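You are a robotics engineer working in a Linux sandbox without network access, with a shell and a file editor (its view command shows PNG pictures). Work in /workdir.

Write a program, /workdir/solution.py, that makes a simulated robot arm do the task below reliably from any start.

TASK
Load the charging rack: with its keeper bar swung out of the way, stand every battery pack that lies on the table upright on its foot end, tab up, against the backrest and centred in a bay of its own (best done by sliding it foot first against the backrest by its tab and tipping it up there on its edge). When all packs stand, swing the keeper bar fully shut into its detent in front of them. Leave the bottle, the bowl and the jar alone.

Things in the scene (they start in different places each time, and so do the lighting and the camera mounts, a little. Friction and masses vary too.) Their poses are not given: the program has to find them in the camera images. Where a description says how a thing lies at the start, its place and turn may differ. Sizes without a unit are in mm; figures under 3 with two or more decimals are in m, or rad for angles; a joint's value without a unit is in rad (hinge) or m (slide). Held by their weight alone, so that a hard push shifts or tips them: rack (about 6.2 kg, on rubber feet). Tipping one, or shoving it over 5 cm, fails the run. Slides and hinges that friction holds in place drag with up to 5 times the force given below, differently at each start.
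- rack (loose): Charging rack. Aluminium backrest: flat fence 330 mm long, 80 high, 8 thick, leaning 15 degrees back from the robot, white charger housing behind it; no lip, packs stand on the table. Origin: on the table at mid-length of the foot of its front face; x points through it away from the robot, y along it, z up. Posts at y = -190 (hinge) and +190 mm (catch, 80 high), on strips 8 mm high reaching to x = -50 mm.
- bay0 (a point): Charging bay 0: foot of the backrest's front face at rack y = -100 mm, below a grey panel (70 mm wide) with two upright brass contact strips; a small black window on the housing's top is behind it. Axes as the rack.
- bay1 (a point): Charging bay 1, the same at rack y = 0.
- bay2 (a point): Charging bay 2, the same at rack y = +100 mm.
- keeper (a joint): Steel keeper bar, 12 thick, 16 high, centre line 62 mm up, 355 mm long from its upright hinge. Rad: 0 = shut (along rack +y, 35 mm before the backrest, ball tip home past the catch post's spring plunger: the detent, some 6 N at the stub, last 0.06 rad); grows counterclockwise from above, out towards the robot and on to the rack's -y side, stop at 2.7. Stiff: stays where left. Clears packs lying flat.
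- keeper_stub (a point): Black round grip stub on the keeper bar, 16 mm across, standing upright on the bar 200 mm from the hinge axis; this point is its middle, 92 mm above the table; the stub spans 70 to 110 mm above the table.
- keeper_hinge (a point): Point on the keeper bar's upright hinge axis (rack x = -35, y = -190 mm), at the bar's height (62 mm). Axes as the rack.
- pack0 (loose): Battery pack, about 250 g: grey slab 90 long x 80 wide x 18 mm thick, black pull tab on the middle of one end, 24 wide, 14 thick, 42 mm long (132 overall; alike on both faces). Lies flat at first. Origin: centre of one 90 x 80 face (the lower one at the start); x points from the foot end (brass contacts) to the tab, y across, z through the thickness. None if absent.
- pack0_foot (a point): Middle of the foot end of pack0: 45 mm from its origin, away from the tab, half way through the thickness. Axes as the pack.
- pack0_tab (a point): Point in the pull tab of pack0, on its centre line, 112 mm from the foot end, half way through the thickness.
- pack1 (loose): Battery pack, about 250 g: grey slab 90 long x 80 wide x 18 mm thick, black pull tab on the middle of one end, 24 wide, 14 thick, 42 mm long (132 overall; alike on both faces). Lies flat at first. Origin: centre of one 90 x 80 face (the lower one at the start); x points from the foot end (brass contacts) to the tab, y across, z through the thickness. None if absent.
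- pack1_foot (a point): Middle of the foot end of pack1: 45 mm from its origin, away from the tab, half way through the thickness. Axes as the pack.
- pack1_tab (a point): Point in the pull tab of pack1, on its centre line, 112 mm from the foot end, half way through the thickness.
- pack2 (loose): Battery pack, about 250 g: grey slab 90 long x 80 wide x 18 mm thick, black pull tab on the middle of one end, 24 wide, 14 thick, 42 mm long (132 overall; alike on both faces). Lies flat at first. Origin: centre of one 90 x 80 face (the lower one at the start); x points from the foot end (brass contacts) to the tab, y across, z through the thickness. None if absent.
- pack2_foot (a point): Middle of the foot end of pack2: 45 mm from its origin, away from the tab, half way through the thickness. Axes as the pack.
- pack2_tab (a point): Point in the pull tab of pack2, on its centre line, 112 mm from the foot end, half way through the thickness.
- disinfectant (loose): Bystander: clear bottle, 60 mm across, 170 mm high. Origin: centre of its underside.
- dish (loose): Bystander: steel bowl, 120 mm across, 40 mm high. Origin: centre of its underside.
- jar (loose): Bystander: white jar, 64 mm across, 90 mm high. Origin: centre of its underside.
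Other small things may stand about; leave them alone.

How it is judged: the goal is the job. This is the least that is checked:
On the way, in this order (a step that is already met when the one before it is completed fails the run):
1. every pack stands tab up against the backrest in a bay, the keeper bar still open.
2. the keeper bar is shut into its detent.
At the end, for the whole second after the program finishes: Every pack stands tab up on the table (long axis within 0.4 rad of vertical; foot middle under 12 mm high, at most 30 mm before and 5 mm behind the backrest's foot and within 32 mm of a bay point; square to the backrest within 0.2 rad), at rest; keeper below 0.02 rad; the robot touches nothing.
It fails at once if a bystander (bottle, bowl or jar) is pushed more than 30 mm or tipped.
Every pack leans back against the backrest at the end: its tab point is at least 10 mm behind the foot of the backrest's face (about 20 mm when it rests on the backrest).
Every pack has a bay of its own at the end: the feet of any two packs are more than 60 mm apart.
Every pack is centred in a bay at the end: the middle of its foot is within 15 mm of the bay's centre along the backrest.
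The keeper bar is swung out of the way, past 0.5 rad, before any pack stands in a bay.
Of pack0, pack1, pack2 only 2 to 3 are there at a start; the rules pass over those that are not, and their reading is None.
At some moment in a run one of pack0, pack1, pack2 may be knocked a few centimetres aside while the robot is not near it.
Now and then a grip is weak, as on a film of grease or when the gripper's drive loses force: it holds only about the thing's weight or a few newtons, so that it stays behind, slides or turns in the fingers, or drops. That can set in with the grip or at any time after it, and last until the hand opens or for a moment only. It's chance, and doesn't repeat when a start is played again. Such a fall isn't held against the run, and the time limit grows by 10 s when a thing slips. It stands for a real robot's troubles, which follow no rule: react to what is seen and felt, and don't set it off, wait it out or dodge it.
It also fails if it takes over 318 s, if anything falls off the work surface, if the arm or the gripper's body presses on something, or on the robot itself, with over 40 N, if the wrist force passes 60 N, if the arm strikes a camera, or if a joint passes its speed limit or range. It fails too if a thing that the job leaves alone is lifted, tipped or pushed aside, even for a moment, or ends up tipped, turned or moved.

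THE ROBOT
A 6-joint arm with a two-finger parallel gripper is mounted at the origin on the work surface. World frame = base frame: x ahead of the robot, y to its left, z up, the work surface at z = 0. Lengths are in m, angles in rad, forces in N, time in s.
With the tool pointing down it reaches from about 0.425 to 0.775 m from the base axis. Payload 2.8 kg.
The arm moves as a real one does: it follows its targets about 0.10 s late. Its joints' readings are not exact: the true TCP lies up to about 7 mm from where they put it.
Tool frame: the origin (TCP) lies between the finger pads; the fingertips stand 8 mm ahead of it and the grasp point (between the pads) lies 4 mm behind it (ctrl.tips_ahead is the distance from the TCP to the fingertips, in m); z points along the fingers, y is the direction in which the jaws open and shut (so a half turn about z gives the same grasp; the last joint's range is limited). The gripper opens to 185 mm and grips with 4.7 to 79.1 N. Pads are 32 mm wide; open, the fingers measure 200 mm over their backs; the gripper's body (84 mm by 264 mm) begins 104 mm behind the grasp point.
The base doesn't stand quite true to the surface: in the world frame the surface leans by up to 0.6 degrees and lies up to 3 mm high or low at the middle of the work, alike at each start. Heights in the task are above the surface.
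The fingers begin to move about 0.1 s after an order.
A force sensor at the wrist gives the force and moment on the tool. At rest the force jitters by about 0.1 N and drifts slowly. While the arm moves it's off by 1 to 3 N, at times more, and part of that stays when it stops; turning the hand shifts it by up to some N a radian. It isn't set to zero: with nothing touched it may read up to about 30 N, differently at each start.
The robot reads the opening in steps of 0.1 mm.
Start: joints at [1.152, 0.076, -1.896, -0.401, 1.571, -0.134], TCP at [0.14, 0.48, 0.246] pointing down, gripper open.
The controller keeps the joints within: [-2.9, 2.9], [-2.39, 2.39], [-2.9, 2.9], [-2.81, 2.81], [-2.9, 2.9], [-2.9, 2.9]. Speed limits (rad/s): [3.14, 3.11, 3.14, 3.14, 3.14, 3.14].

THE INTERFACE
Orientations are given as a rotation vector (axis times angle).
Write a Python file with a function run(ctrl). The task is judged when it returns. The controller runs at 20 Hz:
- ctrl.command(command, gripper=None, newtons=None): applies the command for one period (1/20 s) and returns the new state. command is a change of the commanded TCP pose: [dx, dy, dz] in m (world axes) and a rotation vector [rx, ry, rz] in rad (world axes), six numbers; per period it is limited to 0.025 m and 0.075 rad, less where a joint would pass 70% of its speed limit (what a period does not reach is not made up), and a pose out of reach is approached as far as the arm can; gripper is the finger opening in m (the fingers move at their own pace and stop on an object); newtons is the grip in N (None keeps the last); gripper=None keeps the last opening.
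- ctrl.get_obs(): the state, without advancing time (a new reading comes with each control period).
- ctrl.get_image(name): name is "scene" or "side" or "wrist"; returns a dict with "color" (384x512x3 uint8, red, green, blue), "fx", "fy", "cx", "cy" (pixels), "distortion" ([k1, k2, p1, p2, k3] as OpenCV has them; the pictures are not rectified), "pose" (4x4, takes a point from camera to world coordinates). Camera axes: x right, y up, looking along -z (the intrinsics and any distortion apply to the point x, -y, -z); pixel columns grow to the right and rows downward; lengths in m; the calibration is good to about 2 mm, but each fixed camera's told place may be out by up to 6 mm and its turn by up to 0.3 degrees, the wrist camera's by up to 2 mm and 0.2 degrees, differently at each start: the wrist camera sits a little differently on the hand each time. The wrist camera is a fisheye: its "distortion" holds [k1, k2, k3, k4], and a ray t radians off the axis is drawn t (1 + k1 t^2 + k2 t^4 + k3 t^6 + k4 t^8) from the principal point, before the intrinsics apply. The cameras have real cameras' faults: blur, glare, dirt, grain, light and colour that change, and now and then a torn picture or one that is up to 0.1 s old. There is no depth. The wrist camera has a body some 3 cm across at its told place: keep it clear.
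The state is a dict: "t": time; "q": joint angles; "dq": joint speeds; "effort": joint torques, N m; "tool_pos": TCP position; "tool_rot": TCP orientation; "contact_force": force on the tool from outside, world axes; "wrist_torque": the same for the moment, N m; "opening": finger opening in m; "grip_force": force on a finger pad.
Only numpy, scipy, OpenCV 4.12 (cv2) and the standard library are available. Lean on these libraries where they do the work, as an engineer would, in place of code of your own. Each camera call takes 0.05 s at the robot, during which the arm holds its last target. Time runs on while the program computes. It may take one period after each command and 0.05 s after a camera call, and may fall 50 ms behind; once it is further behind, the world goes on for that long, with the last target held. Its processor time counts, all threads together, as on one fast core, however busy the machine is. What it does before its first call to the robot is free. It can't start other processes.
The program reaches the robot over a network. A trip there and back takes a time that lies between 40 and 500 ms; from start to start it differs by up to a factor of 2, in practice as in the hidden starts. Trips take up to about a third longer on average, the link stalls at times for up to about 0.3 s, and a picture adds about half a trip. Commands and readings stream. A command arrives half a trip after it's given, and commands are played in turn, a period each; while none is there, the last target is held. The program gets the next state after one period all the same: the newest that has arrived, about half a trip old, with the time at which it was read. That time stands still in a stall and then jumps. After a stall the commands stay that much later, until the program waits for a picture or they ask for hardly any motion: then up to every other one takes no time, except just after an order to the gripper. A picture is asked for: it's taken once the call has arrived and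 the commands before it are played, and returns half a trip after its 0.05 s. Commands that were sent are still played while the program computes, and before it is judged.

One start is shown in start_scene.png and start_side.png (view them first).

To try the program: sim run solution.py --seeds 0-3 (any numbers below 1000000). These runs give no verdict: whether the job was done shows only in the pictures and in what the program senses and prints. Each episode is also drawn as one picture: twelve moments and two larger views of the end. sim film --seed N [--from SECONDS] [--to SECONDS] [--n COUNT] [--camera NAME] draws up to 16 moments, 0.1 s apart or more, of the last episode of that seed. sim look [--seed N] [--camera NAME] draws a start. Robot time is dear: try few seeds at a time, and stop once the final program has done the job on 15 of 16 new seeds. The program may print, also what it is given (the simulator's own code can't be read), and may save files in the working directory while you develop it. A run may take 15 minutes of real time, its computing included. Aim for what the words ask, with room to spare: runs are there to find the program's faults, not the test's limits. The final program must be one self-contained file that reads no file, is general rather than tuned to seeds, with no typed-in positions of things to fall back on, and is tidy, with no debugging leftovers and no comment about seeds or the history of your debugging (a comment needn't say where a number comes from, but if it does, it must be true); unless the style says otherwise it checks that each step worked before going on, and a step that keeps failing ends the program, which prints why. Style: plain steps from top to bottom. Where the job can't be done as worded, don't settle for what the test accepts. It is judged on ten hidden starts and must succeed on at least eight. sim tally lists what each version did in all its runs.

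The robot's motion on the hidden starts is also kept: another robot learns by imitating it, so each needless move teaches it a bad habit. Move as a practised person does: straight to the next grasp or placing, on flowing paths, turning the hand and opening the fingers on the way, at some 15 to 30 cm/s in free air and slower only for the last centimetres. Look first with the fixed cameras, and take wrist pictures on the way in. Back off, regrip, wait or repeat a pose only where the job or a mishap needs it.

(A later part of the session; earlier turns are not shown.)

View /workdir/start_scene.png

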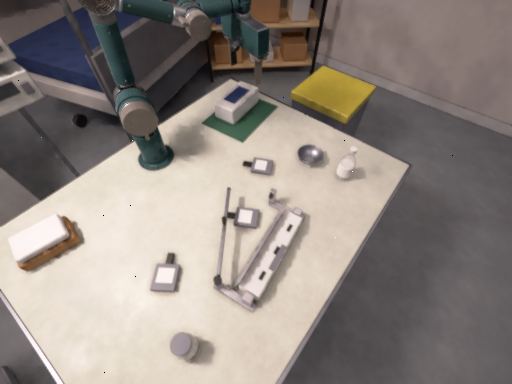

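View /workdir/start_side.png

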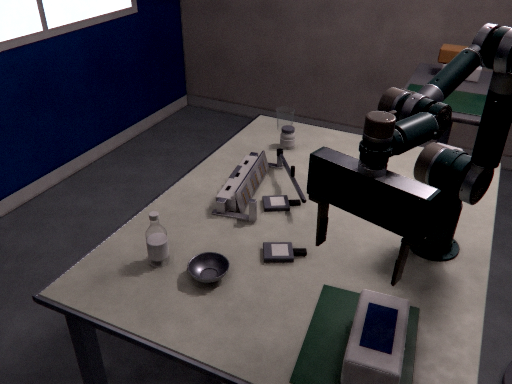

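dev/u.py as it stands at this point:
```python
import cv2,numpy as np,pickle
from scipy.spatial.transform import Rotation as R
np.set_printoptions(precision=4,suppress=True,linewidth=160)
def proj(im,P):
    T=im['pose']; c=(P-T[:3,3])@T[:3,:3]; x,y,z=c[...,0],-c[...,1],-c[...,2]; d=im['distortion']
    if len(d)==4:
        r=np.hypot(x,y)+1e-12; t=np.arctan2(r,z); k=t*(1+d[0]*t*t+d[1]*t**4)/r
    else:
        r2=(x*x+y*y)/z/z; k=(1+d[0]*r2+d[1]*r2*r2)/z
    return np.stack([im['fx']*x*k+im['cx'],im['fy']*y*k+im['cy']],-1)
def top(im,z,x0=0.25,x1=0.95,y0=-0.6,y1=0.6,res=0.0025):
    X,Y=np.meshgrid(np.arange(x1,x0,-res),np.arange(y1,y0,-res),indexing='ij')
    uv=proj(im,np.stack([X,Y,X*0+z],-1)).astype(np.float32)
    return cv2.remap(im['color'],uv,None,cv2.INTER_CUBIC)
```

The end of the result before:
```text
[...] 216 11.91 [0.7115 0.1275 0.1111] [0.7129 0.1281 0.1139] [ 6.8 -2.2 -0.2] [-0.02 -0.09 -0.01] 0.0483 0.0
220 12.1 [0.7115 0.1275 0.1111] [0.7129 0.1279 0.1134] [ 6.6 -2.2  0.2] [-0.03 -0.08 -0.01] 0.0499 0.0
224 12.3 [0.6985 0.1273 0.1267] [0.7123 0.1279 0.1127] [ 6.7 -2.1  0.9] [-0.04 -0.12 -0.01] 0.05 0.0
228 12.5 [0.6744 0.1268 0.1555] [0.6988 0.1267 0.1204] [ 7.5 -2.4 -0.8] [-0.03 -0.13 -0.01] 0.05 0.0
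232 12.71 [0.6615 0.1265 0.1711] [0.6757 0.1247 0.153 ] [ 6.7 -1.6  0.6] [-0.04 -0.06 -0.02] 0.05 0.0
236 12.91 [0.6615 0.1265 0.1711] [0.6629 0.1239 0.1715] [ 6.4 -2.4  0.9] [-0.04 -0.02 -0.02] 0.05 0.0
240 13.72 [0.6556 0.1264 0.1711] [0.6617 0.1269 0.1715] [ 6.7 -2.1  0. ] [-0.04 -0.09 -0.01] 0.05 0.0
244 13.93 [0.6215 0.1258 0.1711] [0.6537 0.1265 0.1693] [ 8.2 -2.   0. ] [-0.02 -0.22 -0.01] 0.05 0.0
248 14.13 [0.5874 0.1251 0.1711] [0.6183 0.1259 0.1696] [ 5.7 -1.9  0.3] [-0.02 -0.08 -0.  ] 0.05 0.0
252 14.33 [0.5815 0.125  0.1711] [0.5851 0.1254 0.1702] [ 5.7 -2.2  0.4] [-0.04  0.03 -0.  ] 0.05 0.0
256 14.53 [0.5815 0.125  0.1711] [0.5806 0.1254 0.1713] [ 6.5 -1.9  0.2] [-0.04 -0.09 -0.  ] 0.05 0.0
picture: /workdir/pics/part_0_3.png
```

```bash
cd /workdir; cat > dev/part1.py <<'E'
"""Load the charging rack: open the keeper, stand every pack in a bay, shut the keeper.

Things are found by matching their edges to the pictures. A pose is [x, y, z, yaw] in the arm's
frame, with z the height of the table under the thing. A pack's yaw points from its tab to its foot.
"""
from collections import namedtuple

import cv2
import numpy as np
from scipy.interpolate import BSpline
from scipy.ndimage import convolve1d, map_coordinates
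from scipy.spatial.transform import Rotation

cv2.setNumThreads(1)
X, Y, Z = np.eye(3)

# The things
LEAN = np.radians(15)
BACKREST_HEIGHT = 0.080
BAYS = (-0.1, 0.0, 0.1)
HINGE = np.array([-0.035, -0.190, 0.0])
BAR_LENGTH, STUB_RADIUS = 0.355, 0.200
PACK_LENGTH, PACK_THICKNESS, TAB_WIDTH = 0.132, 0.018, 0.024


class Failure(Exception):
    """A step keeps failing, so the job ends."""


# ---------------------------------------------------------------- geometry

def turn(yaw):
    c, s = np.cos(yaw), np.sin(yaw)
    return np.array([[c, -s, 0], [s, c, 0], [0, 0, 1]])


def to_world(pose, points):
    return np.asarray(points) @ turn(pose[3]).T + pose[:3]


def to_local(pose, points):
    return (np.asarray(points) - pose[:3]) @ turn(pose[3])


def wrap(angle):
    return (angle + np.pi) % (2 * np.pi) - np.pi


def unit(vectors):
    return vectors / (np.linalg.norm(vectors, axis=-1, keepdims=True) + 1e-12)


def keeper_point(rack, angle, radius):
    """The point of the table under the keeper bar, radius from its hinge."""
    return to_world(rack, HINGE + radius * np.array([-np.sin(angle), np.cos(angle), 0]))


# ---------------------------------------------------------------- what the things look like

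# Points on edges, the edges' directions, the direction from dark to light across them,
# whether that direction is known, and whether the camera can see the point.
Edges = namedtuple("Edges", "at along light signed seen")


def edges(at, along, light, signed=True, seen=True):
    at, along, light = np.broadcast_arrays(at, along, light)
    return Edges(at, along, light, np.broadcast_to(signed, at.shape[:-1]), np.broadcast_to(seen, at.shape[:-1]))


def join(*parts):
    return Edges(*(np.concatenate(field, axis=parts[0].seen.ndim - 1) for field in zip(*parts)))


def placed(shape, rotation, origin):
    return shape._replace(at=shape.at @ rotation.T + origin, along=shape.along @ rotation.T,
                          light=shape.light @ rotation.T)


def spread(low, high, step=0.004):
    count = max(2, round((high - low) / step))
    return np.linspace(low, high, count + 2)[1:-1, None]


def dark_patch(origin, u, v, u_span, v_span, sign=1):
    """The rim of a dark rectangle (a light one with sign -1) in the plane of u and v."""
    sides = []
    for a, b, a_span, b_span in ((u, v, u_span, v_span), (v, u, v_span, u_span)):
        for end, outward in zip(a_span, (-sign, sign)):
            sides.append(edges(origin + end * a + spread(*b_span) * b, b, outward * a))
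    return join(*sides)


def dark_box(*spans):
    """A box's twelve edges, and the normals of the two faces that meet at each point."""
    parts, faces = [], []
    for axis in range(3):
        a, b, c = np.roll(np.eye(3), -axis, axis=0)
        for b_end, b_out in zip(spans[(axis + 1) % 3], (-b, b)):
            for c_end, c_out in zip(spans[(axis + 2) % 3], (-c, c)):
                parts.append(edges(spread(*spans[axis]) * a + b_end * b + c_end * c, a, b_out + c_out))
                faces += [(b_out, c_out)] * len(parts[-1].at)
    return join(*parts), np.array(faces)


def box_outline(box, eye):
    shape, faces = box
    facing = np.einsum("nk,nfk->nf", eye - shape.at, faces) > 0
    return shape._replace(seen=facing[:, 0] != facing[:, 1])


def rod_outline(points, axis, radius, eye, signed):
    side = unit(np.cross(axis, eye - points))
    return join(*(edges(points + sign * radius * side, axis, sign * side, signed) for sign in (1, -1)))


def disc_rim(centre, radius, signed, count=20):
    angles = np.linspace(0, 2 * np.pi, count, endpoint=False)[:, None]
    outward = np.cos(angles) * X + np.sin(angles) * Y
    return edges(centre + radius * outward, np.cross(Z, outward), outward, signed)


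# Markings were measured in wrist pictures. A pack's own frame starts at the middle of its foot,
# with x pointing away from the tab.
UP_BACKREST = np.sin(LEAN) * X + np.cos(LEAN) * Z
HOUSING_MARKS = join(*(dark_patch(y * Y + 0.048 * Z, X, Y, (0.0685, 0.0805), (-0.015, 0.015)) for y in BAYS),
                     dark_patch(0.048 * Z, X, Y, (0.080, 0.099), (-0.070, 0.030)))
BAY_MARKS = [join(dark_patch(y * Y - 0.0003 * X, UP_BACKREST, Y, (0.003, 0.0674), (-0.035, 0.035)),
                  *(dark_patch((y + side) * Y - 0.0006 * X, UP_BACKREST, Y, (0.005, 0.056), (-0.005, 0.005), -1)
                    for side in (-0.02, 0.02))) for y in BAYS]
SLAB = dark_box((-0.090, 0), (-0.040, 0.040), (-0.009, 0.009))
TAB = dark_box((-PACK_LENGTH, -0.090), (-0.012, 0.012), (-0.007, 0.007))
LABEL = dark_patch(0 * Z, X, Y, (-0.0757, -0.0256), (-0.028, 0.028), -1)


def rack_edges(rack, eye, filled=()):
    in_front = unit(to_local(rack, eye)) @ np.cross(UP_BACKREST, Y) > 0.15
    bays = [marks._replace(seen=marks.seen & in_front) for bay, marks in enumerate(BAY_MARKS) if bay not in filled]
    return placed(join(HOUSING_MARKS, *bays), turn(rack[3]), rack[:3])


def keeper_edges(rack, angle, eye):
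    foot = keeper_point(rack, angle, 0)
    axis = keeper_point(rack, angle, 1) - foot
    stub = foot + STUB_RADIUS * axis
    return join(rod_outline(foot + 0.062 * Z + spread(0.03, BAR_LENGTH - 0.01, 0.012) * axis, axis, 0.007, eye, False),
                rod_outline(stub + spread(0.074, 0.110) * Z, Z, 0.008, eye, True),
                disc_rim(stub + 0.109 * Z, 0.008, True, 12))


def pack_edges(rotation, foot, eye):
    eye = (eye - foot) @ rotation
    slab, tab = box_outline(SLAB, eye), box_outline(TAB, eye)
    slab = slab._replace(seen=slab.seen & ((slab.at[:, 0] > -0.0899) | (abs(slab.at[:, 1]) > 0.014)))
    tab = tab._replace(seen=tab.seen & (tab.at[:, 0] < -0.094))
    label = LABEL._replace(at=LABEL.at + np.sign(eye[2]) * 0.009 * Z, seen=LABEL.seen & (abs(unit(eye)[2]) > 0.2))
    return placed(join(slab, tab, label), rotation, foot)


def pitched(yaw, pitch):
    """A pack's axes when its tab is raised by pitch."""
    c, s = np.cos(pitch), np.sin(pitch)
    return turn(yaw) @ np.array([[c, 0, s], [0, 1, 0], [-s, 0, c]])


def lying_edges(pack, eye, pitch=0.0):
    return pack_edges(pitched(pack[3], pitch), pack[:3] + PACK_THICKNESS / 2 * Z, eye)


def standing_edges(rack, stance, eye):
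    """A pack with the rear edge of its foot at stance[:2] in the rack's frame, leaning back by stance[2]."""
    rotation = pitched(rack[3], np.pi / 2 + stance[2])
    foot = to_world(rack, [stance[0], stance[1], 0]) - PACK_THICKNESS / 2 * rotation[:, 2]
    shape = pack_edges(rotation, foot, eye)
    at, eye = to_local(rack, shape.at), to_local(rack, eye)
    x_at_top = at[:, 0] + (eye[0] - at[:, 0]) * (BACKREST_HEIGHT - at[:, 2]) / (eye[2] - at[:, 2])
    behind_backrest = (at[:, 2] < BACKREST_HEIGHT) & (x_at_top > BACKREST_HEIGHT * np.tan(LEAN))
    return shape._replace(seen=shape.seen & ~behind_backrest)


def bowl_edges(base, eye):
    return disc_rim(base + 0.040 * Z, 0.060, False, 28)


def jar_edges(base, eye):
    return join(disc_rim(base + 0.088 * Z, 0.032, True), rod_outline(base + spread(0, 0.08, 0.016) * Z, Z, 0.032, eye, False))


def bottle_edges(base, eye):
    return join(rod_outline(base + spread(0, 0.12, 0.014) * Z, Z, 0.030, eye, False),
                disc_rim(base + 0.168 * Z, 0.014, False, 8))


# ---------------------------------------------------------------- pictures

def sample(image, pixels):
    flat = pixels.reshape(-1, pixels.shape[-2], 2).astype(np.float32)
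    return cv2.remap(image, flat, None, cv2.INTER_LINEAR).reshape(pixels.shape[:-1] + image.shape[2:])


def edge_field(grey):
    """Brightness gradients, of length 1 at clear edges and near 0 in mere grain; and the grain's level."""
    gradient = np.dstack([cv2.Sobel(grey, cv2.CV_32F, 1, 0), cv2.Sobel(grey, cv2.CV_32F, 0, 1)]) / 8
    size = np.linalg.norm(gradient, axis=2)
    grain = 0.8 + 2 * float(np.median(size[::4, ::4]))
    return gradient / np.hypot(size, grain)[..., None], grain


class View:
    """One picture with its camera."""

    def __init__(self, picture, shift=(0, 0, 0)):
        self.axes = picture["pose"][:3, :3] * [1, -1, -1]
        self.eye = picture["pose"][:3, 3] + shift
        self.focal = np.array([picture["fx"], picture["fy"]])
        self.centre = np.array([picture["cx"], picture["cy"]])
        self.distortion = picture["distortion"]
        self.grey = cv2.GaussianBlur(picture["color"].astype(np.float32).mean(axis=2), (0, 0), 0.7)
        self.field, self.grain = edge_field(self.grey)
        self.clear = np.zeros_like(self.grey)
        self.clear[3:-3, 3:-3] = 1

    def project(self, points):
        """World points to pixels; written out, as OpenCV's own is too slow for the searches."""
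        ray = (points - self.eye) @ self.axes
        x, y, z = np.moveaxis(ray, -1, 0)
        if len(self.distortion) == 4:
            off_axis = np.hypot(x, y) + 1e-12
            angle = np.arctan2(off_axis, z)
            scale = angle * np.polyval([*self.distortion[::-1], 1], angle ** 2) / off_axis
        else:
            k1, k2, _, _, k3 = self.distortion
            scale = np.polyval([k3, k2, k1, 1], (x * x + y * y) / (z * z)) / z
        return ray[..., :2] * scale[..., None] * self.focal + self.centre

    def mask_hand(self, tool, opening):
        """Leaves the gripper's body and fingers out of a wrist picture."""
        body = [(x, y, -0.106) for x in (0.044, 0.0, -0.04) for y in np.linspace(-0.132, 0.132, 9)]
        fingers = [[(x, side * (opening / 2 + out), z) for x in (-0.018, 0.018)
                    for out, z in ((-0.001, 0.009), (0.009, 0.009), (-0.001, -0.1), (0.020, -0.1))] for side in (-1, 1)]
        for part in (body, *fingers):
            pixels = self.project(to_world(tool, np.array(part) * [1, -1, -1]))
            cv2.fillConvexPoly(self.clear, cv2.convexHull(pixels.astype(np.int32)), 0)

    def trace(self, shape):
        """Where edges fall in the picture, their normals there towards the light, and which are in sight."""
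        pixels = self.project(shape.at)
        normal = unit(self.project(shape.at + 1e-4 * shape.along) - pixels)[..., ::-1] * [1, -1]
        light = self.project(shape.at + 1e-4 * shape.light) - pixels
        normal *= np.sign((normal * light).sum(axis=-1, keepdims=True))
        return pixels, normal, shape.seen & (sample(self.clear, pixels) > 0.99)

    def support(self, shape):
        """How well the picture bears out the edges: 0 not at all, 1 fully."""
        pixels, normal, seen = self.trace(shape)
        match = (sample(self.field, pixels) * normal).sum(axis=-1)
        match = np.where(shape.signed, match, match ** 2)
        return (match * seen).sum(axis=-1) / np.maximum(seen.sum(axis=-1), 0.4 * shape.seen.sum(axis=-1) + 1)

    def offsets(self, shape, reach):
        """For each edge point, the distance along its normal to the clearest edge within reach pixels."""
        pixels, normal, seen = self.trace(shape)
        steps = np.arange(-reach - 1, reach + 1.01, 0.25)
        profile = sample(self.grey, pixels[:, None] + steps[:, None] * normal[:, None])
        rise = (profile[:, 8:] - profile[:, :-8]) / 2
        rise = np.where(shape.signed[:, None], rise, abs(rise))
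        best = rise.argmax(axis=1)
        strength = np.maximum(rise.max(axis=1), 0)
        found = seen & (best > 0) & (best < rise.shape[1] - 1)
        return steps[4:-4][best], normal, found * strength ** 2 / (strength ** 2 + 4 * self.grain ** 2)


def fit(views, model, guess, leeway, reaches=(3, 2.5, 2, 1.5)):
    """Refines the parameters of model(parameters, eye), each kept near its guess within about its leeway.

    Returns the parameters and each view's support for them. Glare makes light areas spread, so every
    view has one more unknown: a shift of all its edges towards the dark.
    """
    guess, leeway = np.array(guess, float), np.array(leeway, float)
    count, values = len(guess), guess.copy()
    for reach in reaches:
        rows, wanted, weights = [], [], []
        for index, view in enumerate(views):
            shape = model(values, view.eye)
            offset, normal, weight = view.offsets(shape, reach)
            pixels = view.project(shape.at)
            slopes = [100 * ((view.project(model(values + step, view.eye).at) - pixels) * normal).sum(axis=1)
                      for step in np.diag(leeway / 100)]
            rows.append(np.column_stack(slopes + [0.3 * shape.signed * (index == k) for k in range(len(views))]))
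            wanted.append(offset)
            weights.append(weight)
        rows, wanted, weights = np.vstack(rows), np.concatenate(wanted), 0.5 * np.concatenate(weights)
        prior = np.r_[(guess - values) / leeway, np.zeros(len(views))]
        change = np.zeros(len(prior))
        for tolerance in (reach, 0.6 * reach, 0.3 * reach, 0.3 * reach):
            robust = weights / (1 + ((wanted - rows @ change) / tolerance) ** 2) / 0.25
            change = np.linalg.solve(rows.T @ (robust[:, None] * rows) + np.eye(len(prior)), rows.T @ (robust * wanted) + prior)
        values = values + change[:count] * leeway
    return values, np.array([view.support(model(values, view.eye)) for view in views])


def table_grid(area, cell, height):
    xs, ys = (np.arange(low, high, cell) for low, high in area)
    return np.dstack([*np.meshgrid(xs, ys), np.full((len(ys), len(xs)), height)])


def sweep(view, marks, area, height, yaws, count, cell=0.003):
    """The likeliest few places [x, y, yaw] of flat markings, sought in the picture redrawn from above."""
    grid = table_grid(area, cell, height)
    pixels = view.project(grid)
    field = edge_field(cv2.GaussianBlur(sample(view.grey, pixels), (0, 0), 0.8))[0] * sample(view.clear, pixels)[..., None]
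    middle = marks.at.mean(axis=0)
    half = int(np.linalg.norm(marks.at - middle, axis=1).max() / cell) + 2
    scores = []
    for yaw in yaws:
        turned = placed(marks, turn(yaw), -turn(yaw) @ middle)
        column, row = np.round(turned.at[:, :2] / cell).astype(int).T + half
        kernel = np.zeros((2 * half + 1, 2 * half + 1, 2), np.float32)
        np.add.at(kernel, (row, column), unit(turned.light[:, :2]))
        scores.append(sum(cv2.filter2D(field[..., k], -1, kernel[..., k], borderType=cv2.BORDER_CONSTANT) for k in (0, 1)))
    best, best_yaw = np.max(scores, axis=0), np.argmax(scores, axis=0)
    places = []
    for _ in range(count):
        peak = np.unravel_index(best.argmax(), best.shape)
        yaw = yaws[best_yaw[peak]]
        places.append(np.r_[(grid[peak] - turn(yaw) @ middle)[:2], yaw])
        best[np.linalg.norm(grid - grid[peak], axis=2) < 0.04] = -np.inf
    return places


# ---------------------------------------------------------------- finding the things

WORK_AREA = ((0.20, 0.90), (-0.62, 0.62))


def find_rack(views):
    yaws = np.arange(-0.45, 0.46, 0.05)
    guesses = [[x, y, 0, yaw] for view in views for x, y, yaw in sweep(view, HOUSING_MARKS, WORK_AREA, 0.048, yaws, 2)]
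    fits = [fit(views, rack_edges, guess, [0.01, 0.01, 0.005, 0.05]) for guess in guesses]
    rack, support = max(fits, key=lambda result: result[1].sum())
    return rack, support


def find_keeper(views, rack, angles):
    support = [sum(view.support(keeper_edges(rack, angle, view.eye)) for view in views) for angle in angles]
    angle, support = fit(views, lambda p, eye: keeper_edges(rack, p[0], eye), [angles[np.argmax(support)]], [0.02], (2, 1.5))
    return angle[0], support


def find_lying_packs(view, area, height, count):
    """Candidate packs in one picture, as (support, pose)."""
    from_above = lying_edges(np.zeros(4), np.array([-0.06, 0, 1.0]))
    marks = Edges(*(field[from_above.seen] for field in from_above))
    found = []
    for x, y, yaw in sweep(view, marks, area, height + PACK_THICKNESS, np.radians(np.arange(-180, 180, 12)), count):
        pack, support = fit([view], lying_edges, [x, y, height, yaw], [0.01, 0.01, 0.002, 0.15])
        found.append((support[0], pack))
    return found


def find_bystander(views, model, height, taken):
    """The likeliest place of a round thing, away from the places (x, y, radius) already taken."""
    def best_of(bases):
        for x, y, radius in taken:
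            bases = bases[np.hypot(bases[:, 0] - x, bases[:, 1] - y) > radius]
        support = np.mean([view.support(model(bases[:, None], view.eye)) for view in views], axis=0)
        return bases[np.argsort(-support)], support.max()
    likely = best_of(table_grid(WORK_AREA, 0.008, height).reshape(-1, 3))[0][:12]
    near = table_grid(((-0.006, 0.007),) * 2, 0.003, 0).reshape(-1, 3)
    bases, support = best_of((likely[:, None] + near).reshape(-1, 3))
    return bases[0], support
E
cat > dev/t1.py <<'E'
import sys,time;sys.path.insert(0,'dev')
from u import *
from part1 import *
T=[]
def draw(t,P,c,im,z=0.018):
    k=(z-im.eye[2])/(P[:,2]-im.eye[2]); Q=im.eye+(P-im.eye)*k[:,None]
    for q in Q: cv2.circle(t,(int((0.6-q[1])/.0025*16),int((.95-q[0])/.0025*16)),8,c,-1,cv2.LINE_AA,4)
for s in range(30):
    D=pickle.load(open(f'data/fix_{s}.pkl','rb')); t0=time.process_time()
    V=[View(D[i][1]) for i in (0,1)]
    rack,sup=find_rack(V); t1=time.process_time()
    for v in V:
        r,_=fit([v],rack_edges,rack,[.01,.01,.001,.003]); v.eye=v.eye+rack[:3]-r[:3]
    a,ks=find_keeper(V,rack,np.arange(0,2.7,.015)); t2=time.process_time()
    C=[find_lying_packs(v,WORK_AREA,rack[2],5) for v in V]; t3=time.process_time()
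    taken=[(*to_world(rack,[.04,y,0])[:2],.09) for y in (-.14,-.07,0,.07,.14)]+[(*to_world(p,[-.055,0,0])[:2],.07) for c in C for q,p in c if q>.5]+[(0,0,.4)]
    B=[]
    for m,r in ((bowl_edges,.085),(jar_edges,.06),(bottle_edges,.05)):
        b,q=find_bystander(V,m,rack[2],taken); B.append((m,b,q)); taken.append((*b[:2],r))
    t4=time.process_time()
    print(s,rack.round(3),sup.round(2),'k',round(a,2),ks.round(2),'p',[[round(float(q),2) for q,p in c] for c in C],'b',[(to_local(rack,b)[:2].round(2).tolist(),round(float(q),2)) for m,b,q in B],np.diff([t0,t1,t2,t3,t4]).round(2))
    t=top(D[0][1],.018); v=V[0]; e0=v.eye.copy()
    def dr(e,c): draw(t,e.at[e.seen],c,v)
    dr(rack_edges(rack,v.eye),(255,0,0)); dr(keeper_edges(rack,a,v.eye),(0,160,0))
    for q,p in C[0]:
        if q>.4: dr(lying_edges(p,v.eye),(0,0,255))
    for m,b,q in B: dr(m(b,v.eye),(255,0,255))
    cv2.putText(t,str(s),(5,20),0,0.7,(255,0,0),2); T.append(t)
for nm,o in (('m',0),('m2',15)): cv2.imwrite(nm+'.png',np.vstack([np.hstack(T[o+i:o+i+3]) for i in range(0,15,3)])[...,::-1])
E
OMP_NUM_THREADS=1 python3 dev/t1.py
```

View /workdir/m.png

```text
0 [ 0.674  0.049 -0.008 -0.147] [0.67 0.39] k 0.44 [0.71 0.71] p [[0.72, 0.45, 0.3, 0.46, 0.56], [0.94, 0.56, 0.82, 0.51, 0.35]] b [([-0.18, -0.02], 0.46), ([-0.13, 0.28], 0.54), ([-0.06, 0.3], 0.66)] [1.93 0.26 2.55 0.72]
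1 [ 0.668 -0.03  -0.003  0.136] [0.56 0.26] k 0.34 [0.65 0.88] p [[0.96, 0.94, 0.59, 0.31, 0.28], [0.51, 0.63, 0.49, 0.45, 0.45]] b [([-0.04, 0.62], 0.46), ([-0.03, -0.34], 0.69), ([0.05, 0.4], 0.61)] [1.89 0.26 2.82 1.73]
2 [ 0.671 -0.066  0.006 -0.121] [0.46 0.64] k 0.51 [0.13 0.9 ] p [[0.91, 0.81, 0.83, 0.46, 0.4], [0.91, 0.9, 0.39, 0.44, 0.24]] b [([-0.22, 0.58], 0.74), ([0.03, -0.32], 0.54), ([-0.04, 0.5], 0.64)] [2.08 0.27 3.07 1.65]
3 [0.698 0.025 0.004 0.028] [0.82 0.5 ] k 0.81 [0.91 0.72] p [[0.75, 0.88, 0.61, 0.44, 0.49], [0.92, 0.48, 0.36, 0.35, 0.46]] b [([-0.18, 0.44], 0.63), ([-0.01, -0.47], 0.66), ([-0.06, 0.38], 0.61)] [1.95 0.28 2.66 0.71]
4 [ 0.654 -0.032 -0.002 -0.126] [0.81 0.45] k 0.31 [0.78 0.75] p [[0.87, 0.93, 0.9, 0.64, 0.57], [0.93, 0.42, 0.4, 0.57, 0.43]] b [([-0.1, 0.13], 0.44), ([0.13, -0.36], 0.68), ([-0.06, -0.0], 0.53)] [2.   0.39 3.47 2.02]
5 [ 0.642  0.091 -0.003 -0.065] [0.48 0.48] k 0.8 [0.82 0.74] p [[0.93, 0.82, 0.85, 0.33, 0.55], [0.92, 0.43, 0.56, 0.29, 0.3]] b [([-0.05, -0.11], 0.45), ([0.11, -0.45], 0.61), ([0.01, -0.22], 0.45)] [2.84 0.5  4.46 1.99]
6 [ 0.7   -0.078  0.002 -0.028] [0.64 0.31] k 0.95 [0.64 0.49] p [[0.95, 0.92, 0.61, 0.39, 0.6], [0.91, 0.46, 0.46, 0.36, 0.29]] b [([-0.2, -0.29], 0.44), ([-0.0, -0.36], 0.59), ([-0.01, 0.52], 0.54)] [2.91 0.6  4.33 3.36]
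7 [ 0.699 -0.069  0.005 -0.081] [0.49 0.65] k 0.76 [0.75 0.69] p [[0.86, 0.92, 0.88, 0.56, 0.51], [0.5, 0.91, 0.35, 0.38, 0.41]] b [([-0.24, 0.54], 0.68), ([0.01, -0.32], 0.53), ([-0.08, 0.52], 0.57)] [3.6  0.44 4.82 1.62]
8 [ 0.629 -0.001  0.    -0.07 ] [0.51 0.08] k 0.48 [0.43 0.45] p [[0.92, 0.88, 0.63, 0.64, 0.53], [0.39, 0.51, 0.9, 0.46, 0.49]] b [([-0.47, 0.51], 0.44), ([0.07, -0.37], 0.6), ([-0.05, -0.05], 0.49)] [3.45 0.53 3.45 1.05]
9 [ 0.606 -0.142 -0.004  0.433] [0.27 0.54] k 0.75 [0.52 0.34] p [[0.9, 0.85, 0.4, 0.54, 0.33], [0.94, 0.86, 0.52, 0.29, 0.38]] b [([0.24, 0.35], 0.47), ([0.17, 0.04], 0.5), ([0.29, 0.49], 0.62)] [2.23 0.31 3.1  1.19]
10 [ 0.698 -0.019 -0.009 -0.101] [0.61 0.29] k 0.27 [0.66 0.76] p [[0.8, 0.89, 0.59, 0.69, 0.45], [0.92, 0.86, 0.4, 0.48, 0.26]] b [([-0.23, 0.47], 0.83), ([0.05, -0.41], 0.6), ([-0.05, 0.37], 0.58)] [2.44 0.4  4.65 1.61]
11 [ 0.62  -0.121  0.009 -0.141] [0.81 0.23] k 0.58 [0.48 0.41] p [[0.95, 0.92, 0.86, 0.5, 0.54], [0.93, 0.6, 0.51, 0.54, 0.31]] b [([-0.21, 0.51], 0.51), ([0.15, -0.26], 0.59), ([-0.17, -0.03], 0.51)] [3.6  0.5  4.37 1.93]
12 [ 0.701 -0.023  0.002 -0.098] [0.73 0.63] k 0.39 [0.82 0.73] p [[0.86, 0.93, 0.87, 0.39, 0.52], [0.84, 0.84, 0.45, 0.45, 0.3]] b [([-0.15, 0.38], 0.71), ([0.01, -0.37], 0.68), ([-0.07, 0.47], 0.69)] [3.39 0.51 4.47 1.9 ]
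13 [ 0.692  0.057 -0.002 -0.067] [0.47 0.56] k 0.62 [0.72 0.74] p [[0.96, 0.85, 0.88, 0.48, 0.3], [0.92, 0.56, 0.86, 0.42, 0.43]] b [([-0.18, 0.36], 0.51), ([0.01, -0.43], 0.69), ([-0.06, 0.34], 0.68)] [3.61 0.46 3.73 1.15]
14 [0.689 0.049 0.005 0.108] [0.77 0.62] k 1.07 [0.91 0.69] p [[0.95, 0.94, 0.92, 0.63, 0.45], [0.92, 0.93, 0.3, 0.51, 0.25]] b [([-0.01, 0.22], 0.43), ([-0.07, -0.41], 0.74), ([0.05, 0.36], 0.59)] [2.85 0.45 4.13 1.76]
15 [ 0.695 -0.021 -0.007 -0.129] [0.81 0.59] k 1.04 [0.7  0.61] p [[0.94, 0.94, 0.48, 0.56, 0.44], [0.9, 0.17, 0.43, 0.4, 0.46]] b [([-0.22, 0.01], 0.47), ([0.07, -0.35], 0.79), ([-0.12, 0.46], 0.69)] [3.44 0.56 4.97 1.7 ]
16 [ 0.698 -0.003  0.004 -0.042] [0.61 0.59] k 0.51 [0.79 0.82] p [[0.94, 0.9, 0.56, 0.69, 0.25], [0.7, 0.38, 0.36, 0.23, 0.39]] b [([-0.14, 0.09], 0.49), ([0.01, -0.41], 0.6), ([-0.02, 0.41], 0.71)] [3.44 0.39 3.75 1.55]
17 [ 0.652 -0.011  0.003 -0.032] [0.62 0.42] k 0.15 [0.66 0.76] p [[0.96, 0.91, 0.7, 0.38, 0.61], [0.93, 0.9, 0.52, 0.41, 0.36]] b [([0.01, 0.25], 0.37), ([0.03, -0.37], 0.72), ([-0.02, 0.41], 0.7)] [3.08 0.51 4.4  1.77]
18 [ 0.67   0.071 -0.008 -0.13 ] [0.73 0.41] k 0.75 [0.76 0.83] p [[0.92, 0.84, 0.63, 0.42, 0.37], [0.65, 0.55, 0.4, 0.45, 0.27]] b [([-0.15, 0.02], 0.49), ([0.1, -0.43], 0.67), ([-0.01, 0.29], 0.65)] [3.68 0.54 3.99 1.58]
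19 [ 0.685  0.02   0.007 -0.126] [0.81 0.26] k 0.7 [0.41 0.71] p [[0.95, 0.96, 0.92, 0.53, 0.57], [0.9, 0.92, 0.46, 0.44, 0.42]] b [([-0.14, 0.05], 0.44), ([0.11, -0.41], 0.52), ([-0.1, 0.41], 0.62)] [3.04 0.34 3.88 1.54]
20 [ 0.677 -0.038  0.005  0.002] [0.67 0.47] k 0.46 [0.83 0.82] p [[0.91, 0.94, 0.89, 0.59, 0.6], [0.92, 0.49, 0.47, 0.23, 0.35]] b [([-0.13, 0.52], 0.68), ([-0.0, -0.31], 0.75), ([-0.13, 0.07], 0.6)] [2.97 0.28 3.42 1.13]
21 [ 0.65   0.067 -0.009 -0.123] [0.56 0.74] k 1.07 [0.9  0.49] p [[0.85, 0.92, 0.69, 0.54, 0.42], [0.91, 0.29, 0.4, 0.4, 0.35]] b [([-0.19, 0.35], 0.46), ([0.12, -0.46], 0.56), ([-0.06, 0.32], 0.63)] [2.69 0.28 2.97 1.48]
22 [ 0.694 -0.017 -0.001  0.045] [0.84 0.62] k 0.5 [0.79 0.73] p [[0.87, 0.84, 0.54, 0.44, 0.65], [0.92, 0.7, 0.31, 0.4, 0.41]] b [([-0.15, 0.48], 0.51), ([0.01, -0.36], 0.65), ([0.04, 0.41], 0.69)] [2.95 0.6  4.68 1.85]
23 [ 0.652 -0.079  0.001 -0.115] [0.79 0.56] k 0.74 [0.8  0.33] p [[0.96, 0.95, 0.52, 0.57, 0.63], [0.33, 0.73, 0.43, 0.2, 0.36]] b [([-0.05, -0.14], 0.48), ([0.04, -0.27], 0.7), ([-0.04, 0.5], 0.72)] [3.16 0.36 4.25 1.6 ]
24 [ 0.612 -0.078  0.006  0.001] [0.73 0.43] k 0.5 [0.72 0.75] p [[0.94, 0.88, 0.91, 0.59, 0.41], [0.92, 0.94, 0.39, 0.48, 0.3]] b [([-0.07, 0.52], 0.67), ([0.09, -0.3], 0.56), ([0.06, 0.46], 0.69)] [3.39 0.52 3.87 1.27]
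25 [ 0.659 -0.071 -0.003 -0.043] [0.83 0.59] k 0.41 [0.76 0.61] p [[0.87, 0.88, 0.92, 0.51, 0.58], [0.86, 0.9, 0.41, 0.28, 0.45]] b [([-0.12, 0.17], 0.51), ([0.02, -0.34], 0.7), ([0.01, 0.44], 0.65)] [3.29 0.54 4.17 1.82]
26 [0.644 0.019 0.001 0.061] [0.61 0.31] k 0.47 [0.49 0.78] p [[0.95, 0.91, 0.82, 0.61, 0.7], [0.95, 0.61, 0.55, 0.39, 0.49]] b [([-0.19, -0.35], 0.48), ([0.05, -0.39], 0.71), ([-0.04, -0.11], 0.6)] [3.54 0.51 4.58 1.63]
27 [ 0.685 -0.007 -0.009 -0.055] [0.36 0.57] k 0.86 [0.79 0.32] p [[0.88, 0.85, 0.88, 0.44, 0.45], [0.9, 0.92, 0.43, 0.46, 0.4]] b [([-0.25, 0.52], 0.77), ([0.03, -0.35], 0.75), ([-0.17, -0.1], 0.64)] [3.26 0.4  4.26 1.58]
28 [ 0.666 -0.02  -0.001 -0.137] [0.83 0.49] k 0.16 [0.81 0.46] p [[0.95, 0.87, 0.91, 0.52, 0.56], [0.41, 0.4, 0.41, 0.46, 0.62]] b [([-0.24, 0.53], 0.74), ([0.11, -0.31], 0.77), ([-0.08, 0.38], 0.75)] [3.24 0.48 4.53 1.8 ]
29 [ 0.679 -0.01   0.003 -0.067] [0.8  0.17] k 1.05 [0.85 0.2 ] p [[0.88, 0.86, 0.5, 0.52, 0.47], [0.64, 0.81, 0.37, 0.33, 0.49]] b [([-0.15, 0.43], 0.53), ([0.02, 0.41], 0.4), ([-0.24, -0.09], 0.53)] [3.26 0.51 4.91 2.07]
```

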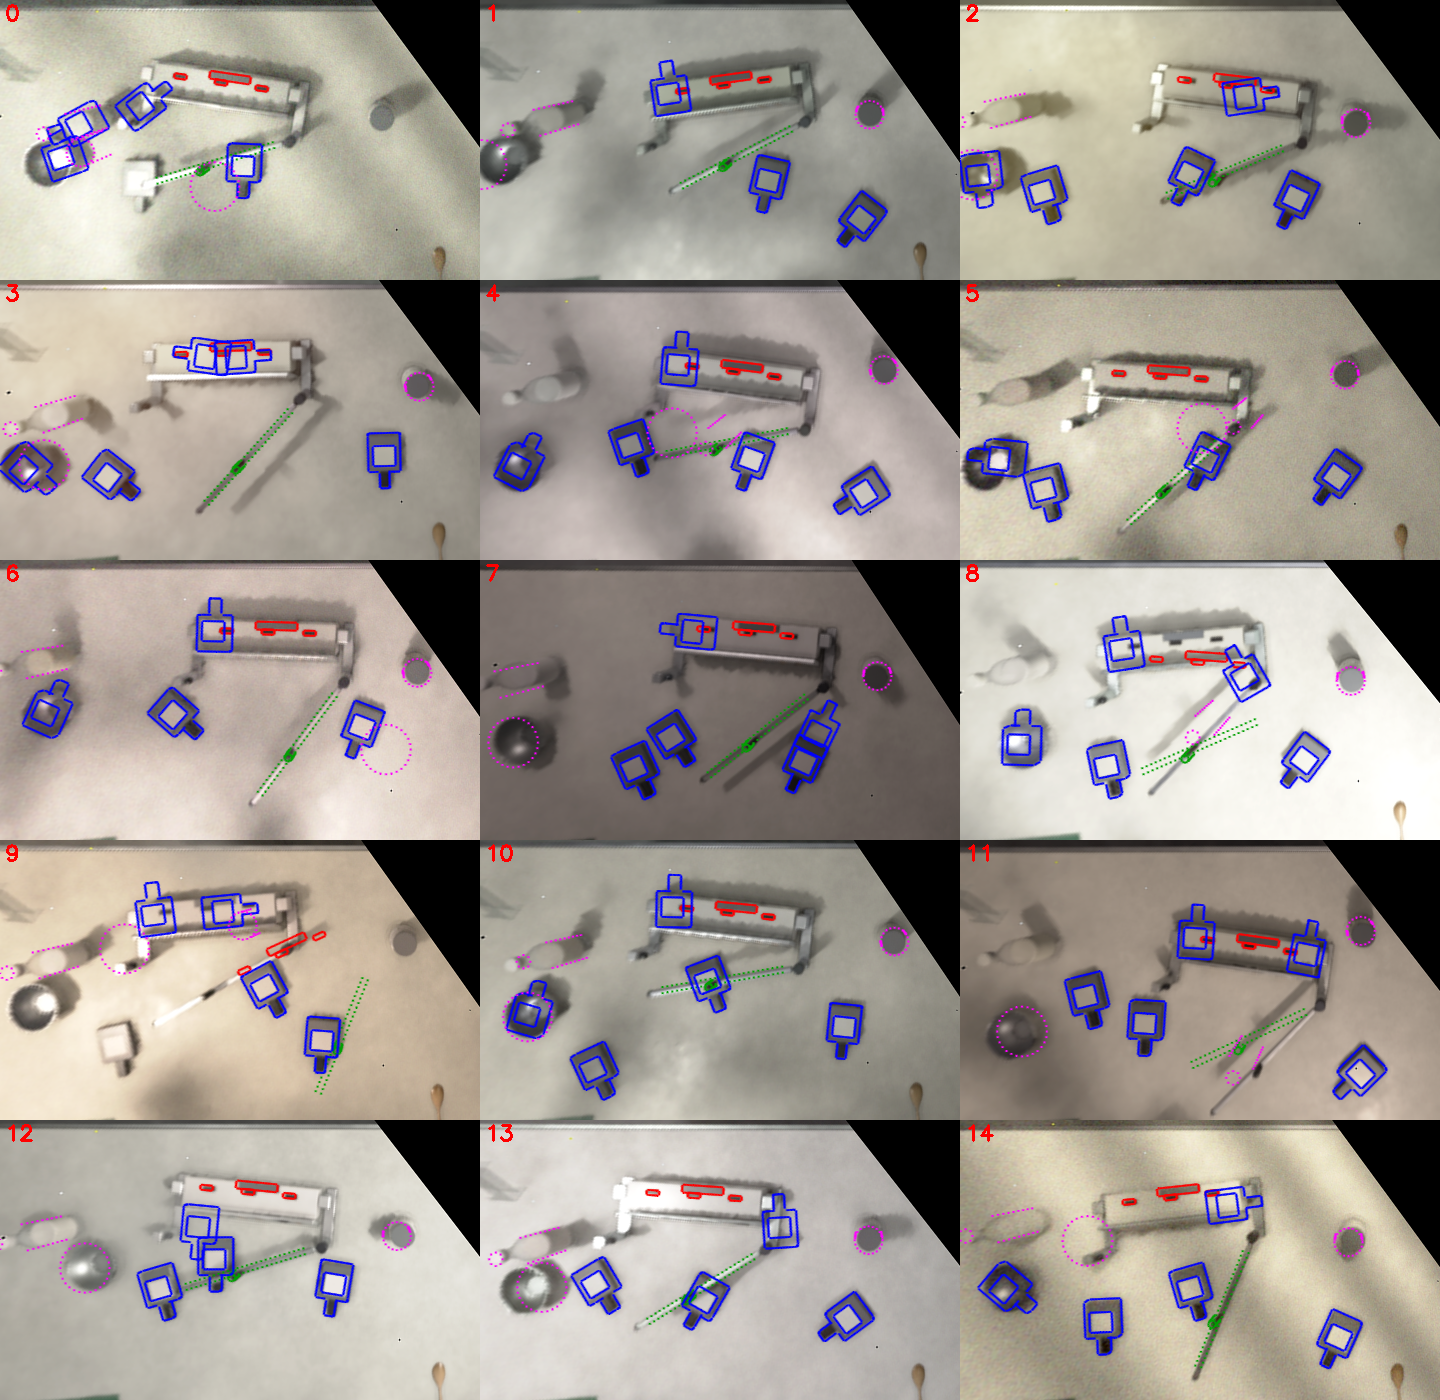

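```bash
cd /workdir; cat > dev/prof.py <<'E'
import sys,time;sys.path.insert(0,'dev')
from u import *
from part1 import *
import cProfile,pstats
D=pickle.load(open(f'data/fix_3.pkl','rb'))
def f():
    V=[View(D[i][1]) for i in (0,1)]
    rack,sup=find_rack(V); C=[find_lying_packs(v,WORK_AREA,rack[2],5) for v in V]
cProfile.run('f()','/tmp/p'); pstats.Stats('/tmp/p').sort_stats('tottime').print_stats(10)
a=np.random.rand(192,320).astype(np.float32)
for nm,g in (('dft',lambda:cv2.dft(a)),('mul',lambda:cv2.mulSpectrums(a,a,0)),('mt',lambda:cv2.matchTemplate(np.dstack([a,a]),np.dstack([a,a])[:41,:41].copy(),cv2.TM_CCORR))):
    t=time.process_time(); [g() for i in range(50)]; print(nm,(time.process_time()-t)/50)
E
OMP_NUM_THREADS=1 python3 dev/prof.py | tail -25; lscpu | grep -E "Model name|MHz"; uptime
```

```text
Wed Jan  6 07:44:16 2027    /tmp/p

         79725 function calls in 7.099 seconds

   Ordered by: internal time
   List reduced from 171 to 10 due to restriction <10>

   ncalls  tottime  percall  cumtime  percall filename:lineno(function)
      196    6.189    0.032    6.189    0.032 {filter2D}
     1144    0.123    0.000    0.123    0.000 {method 'reduce' of 'numpy.ufunc' objects}
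      634    0.110    0.000    0.161    0.000 /workdir/dev/part1.py:222(project)
       90    0.077    0.001    0.077    0.001 {method 'argmax' of 'numpy.ndarray' objects}
        4    0.057    0.014    6.654    1.663 /workdir/dev/part1.py:306(sweep)
       72    0.050    0.001    0.123    0.002 /workdir/dev/part1.py:259(offsets)
       98    0.044    0.000    6.237    0.064 {built-in method builtins.sum}
       14    0.031    0.002    0.389    0.028 /workdir/dev/part1.py:272(fit)
      188    0.027    0.000    0.027    0.000 {remap}


dft 0.000416810039999973
mul 0.00024046871999999553
mt 0.04081669692000002
 07:44:19 up 26 min,  0 users,  load average: 0.86, 0.69, 0.46
bash: lscpu: command not found
```

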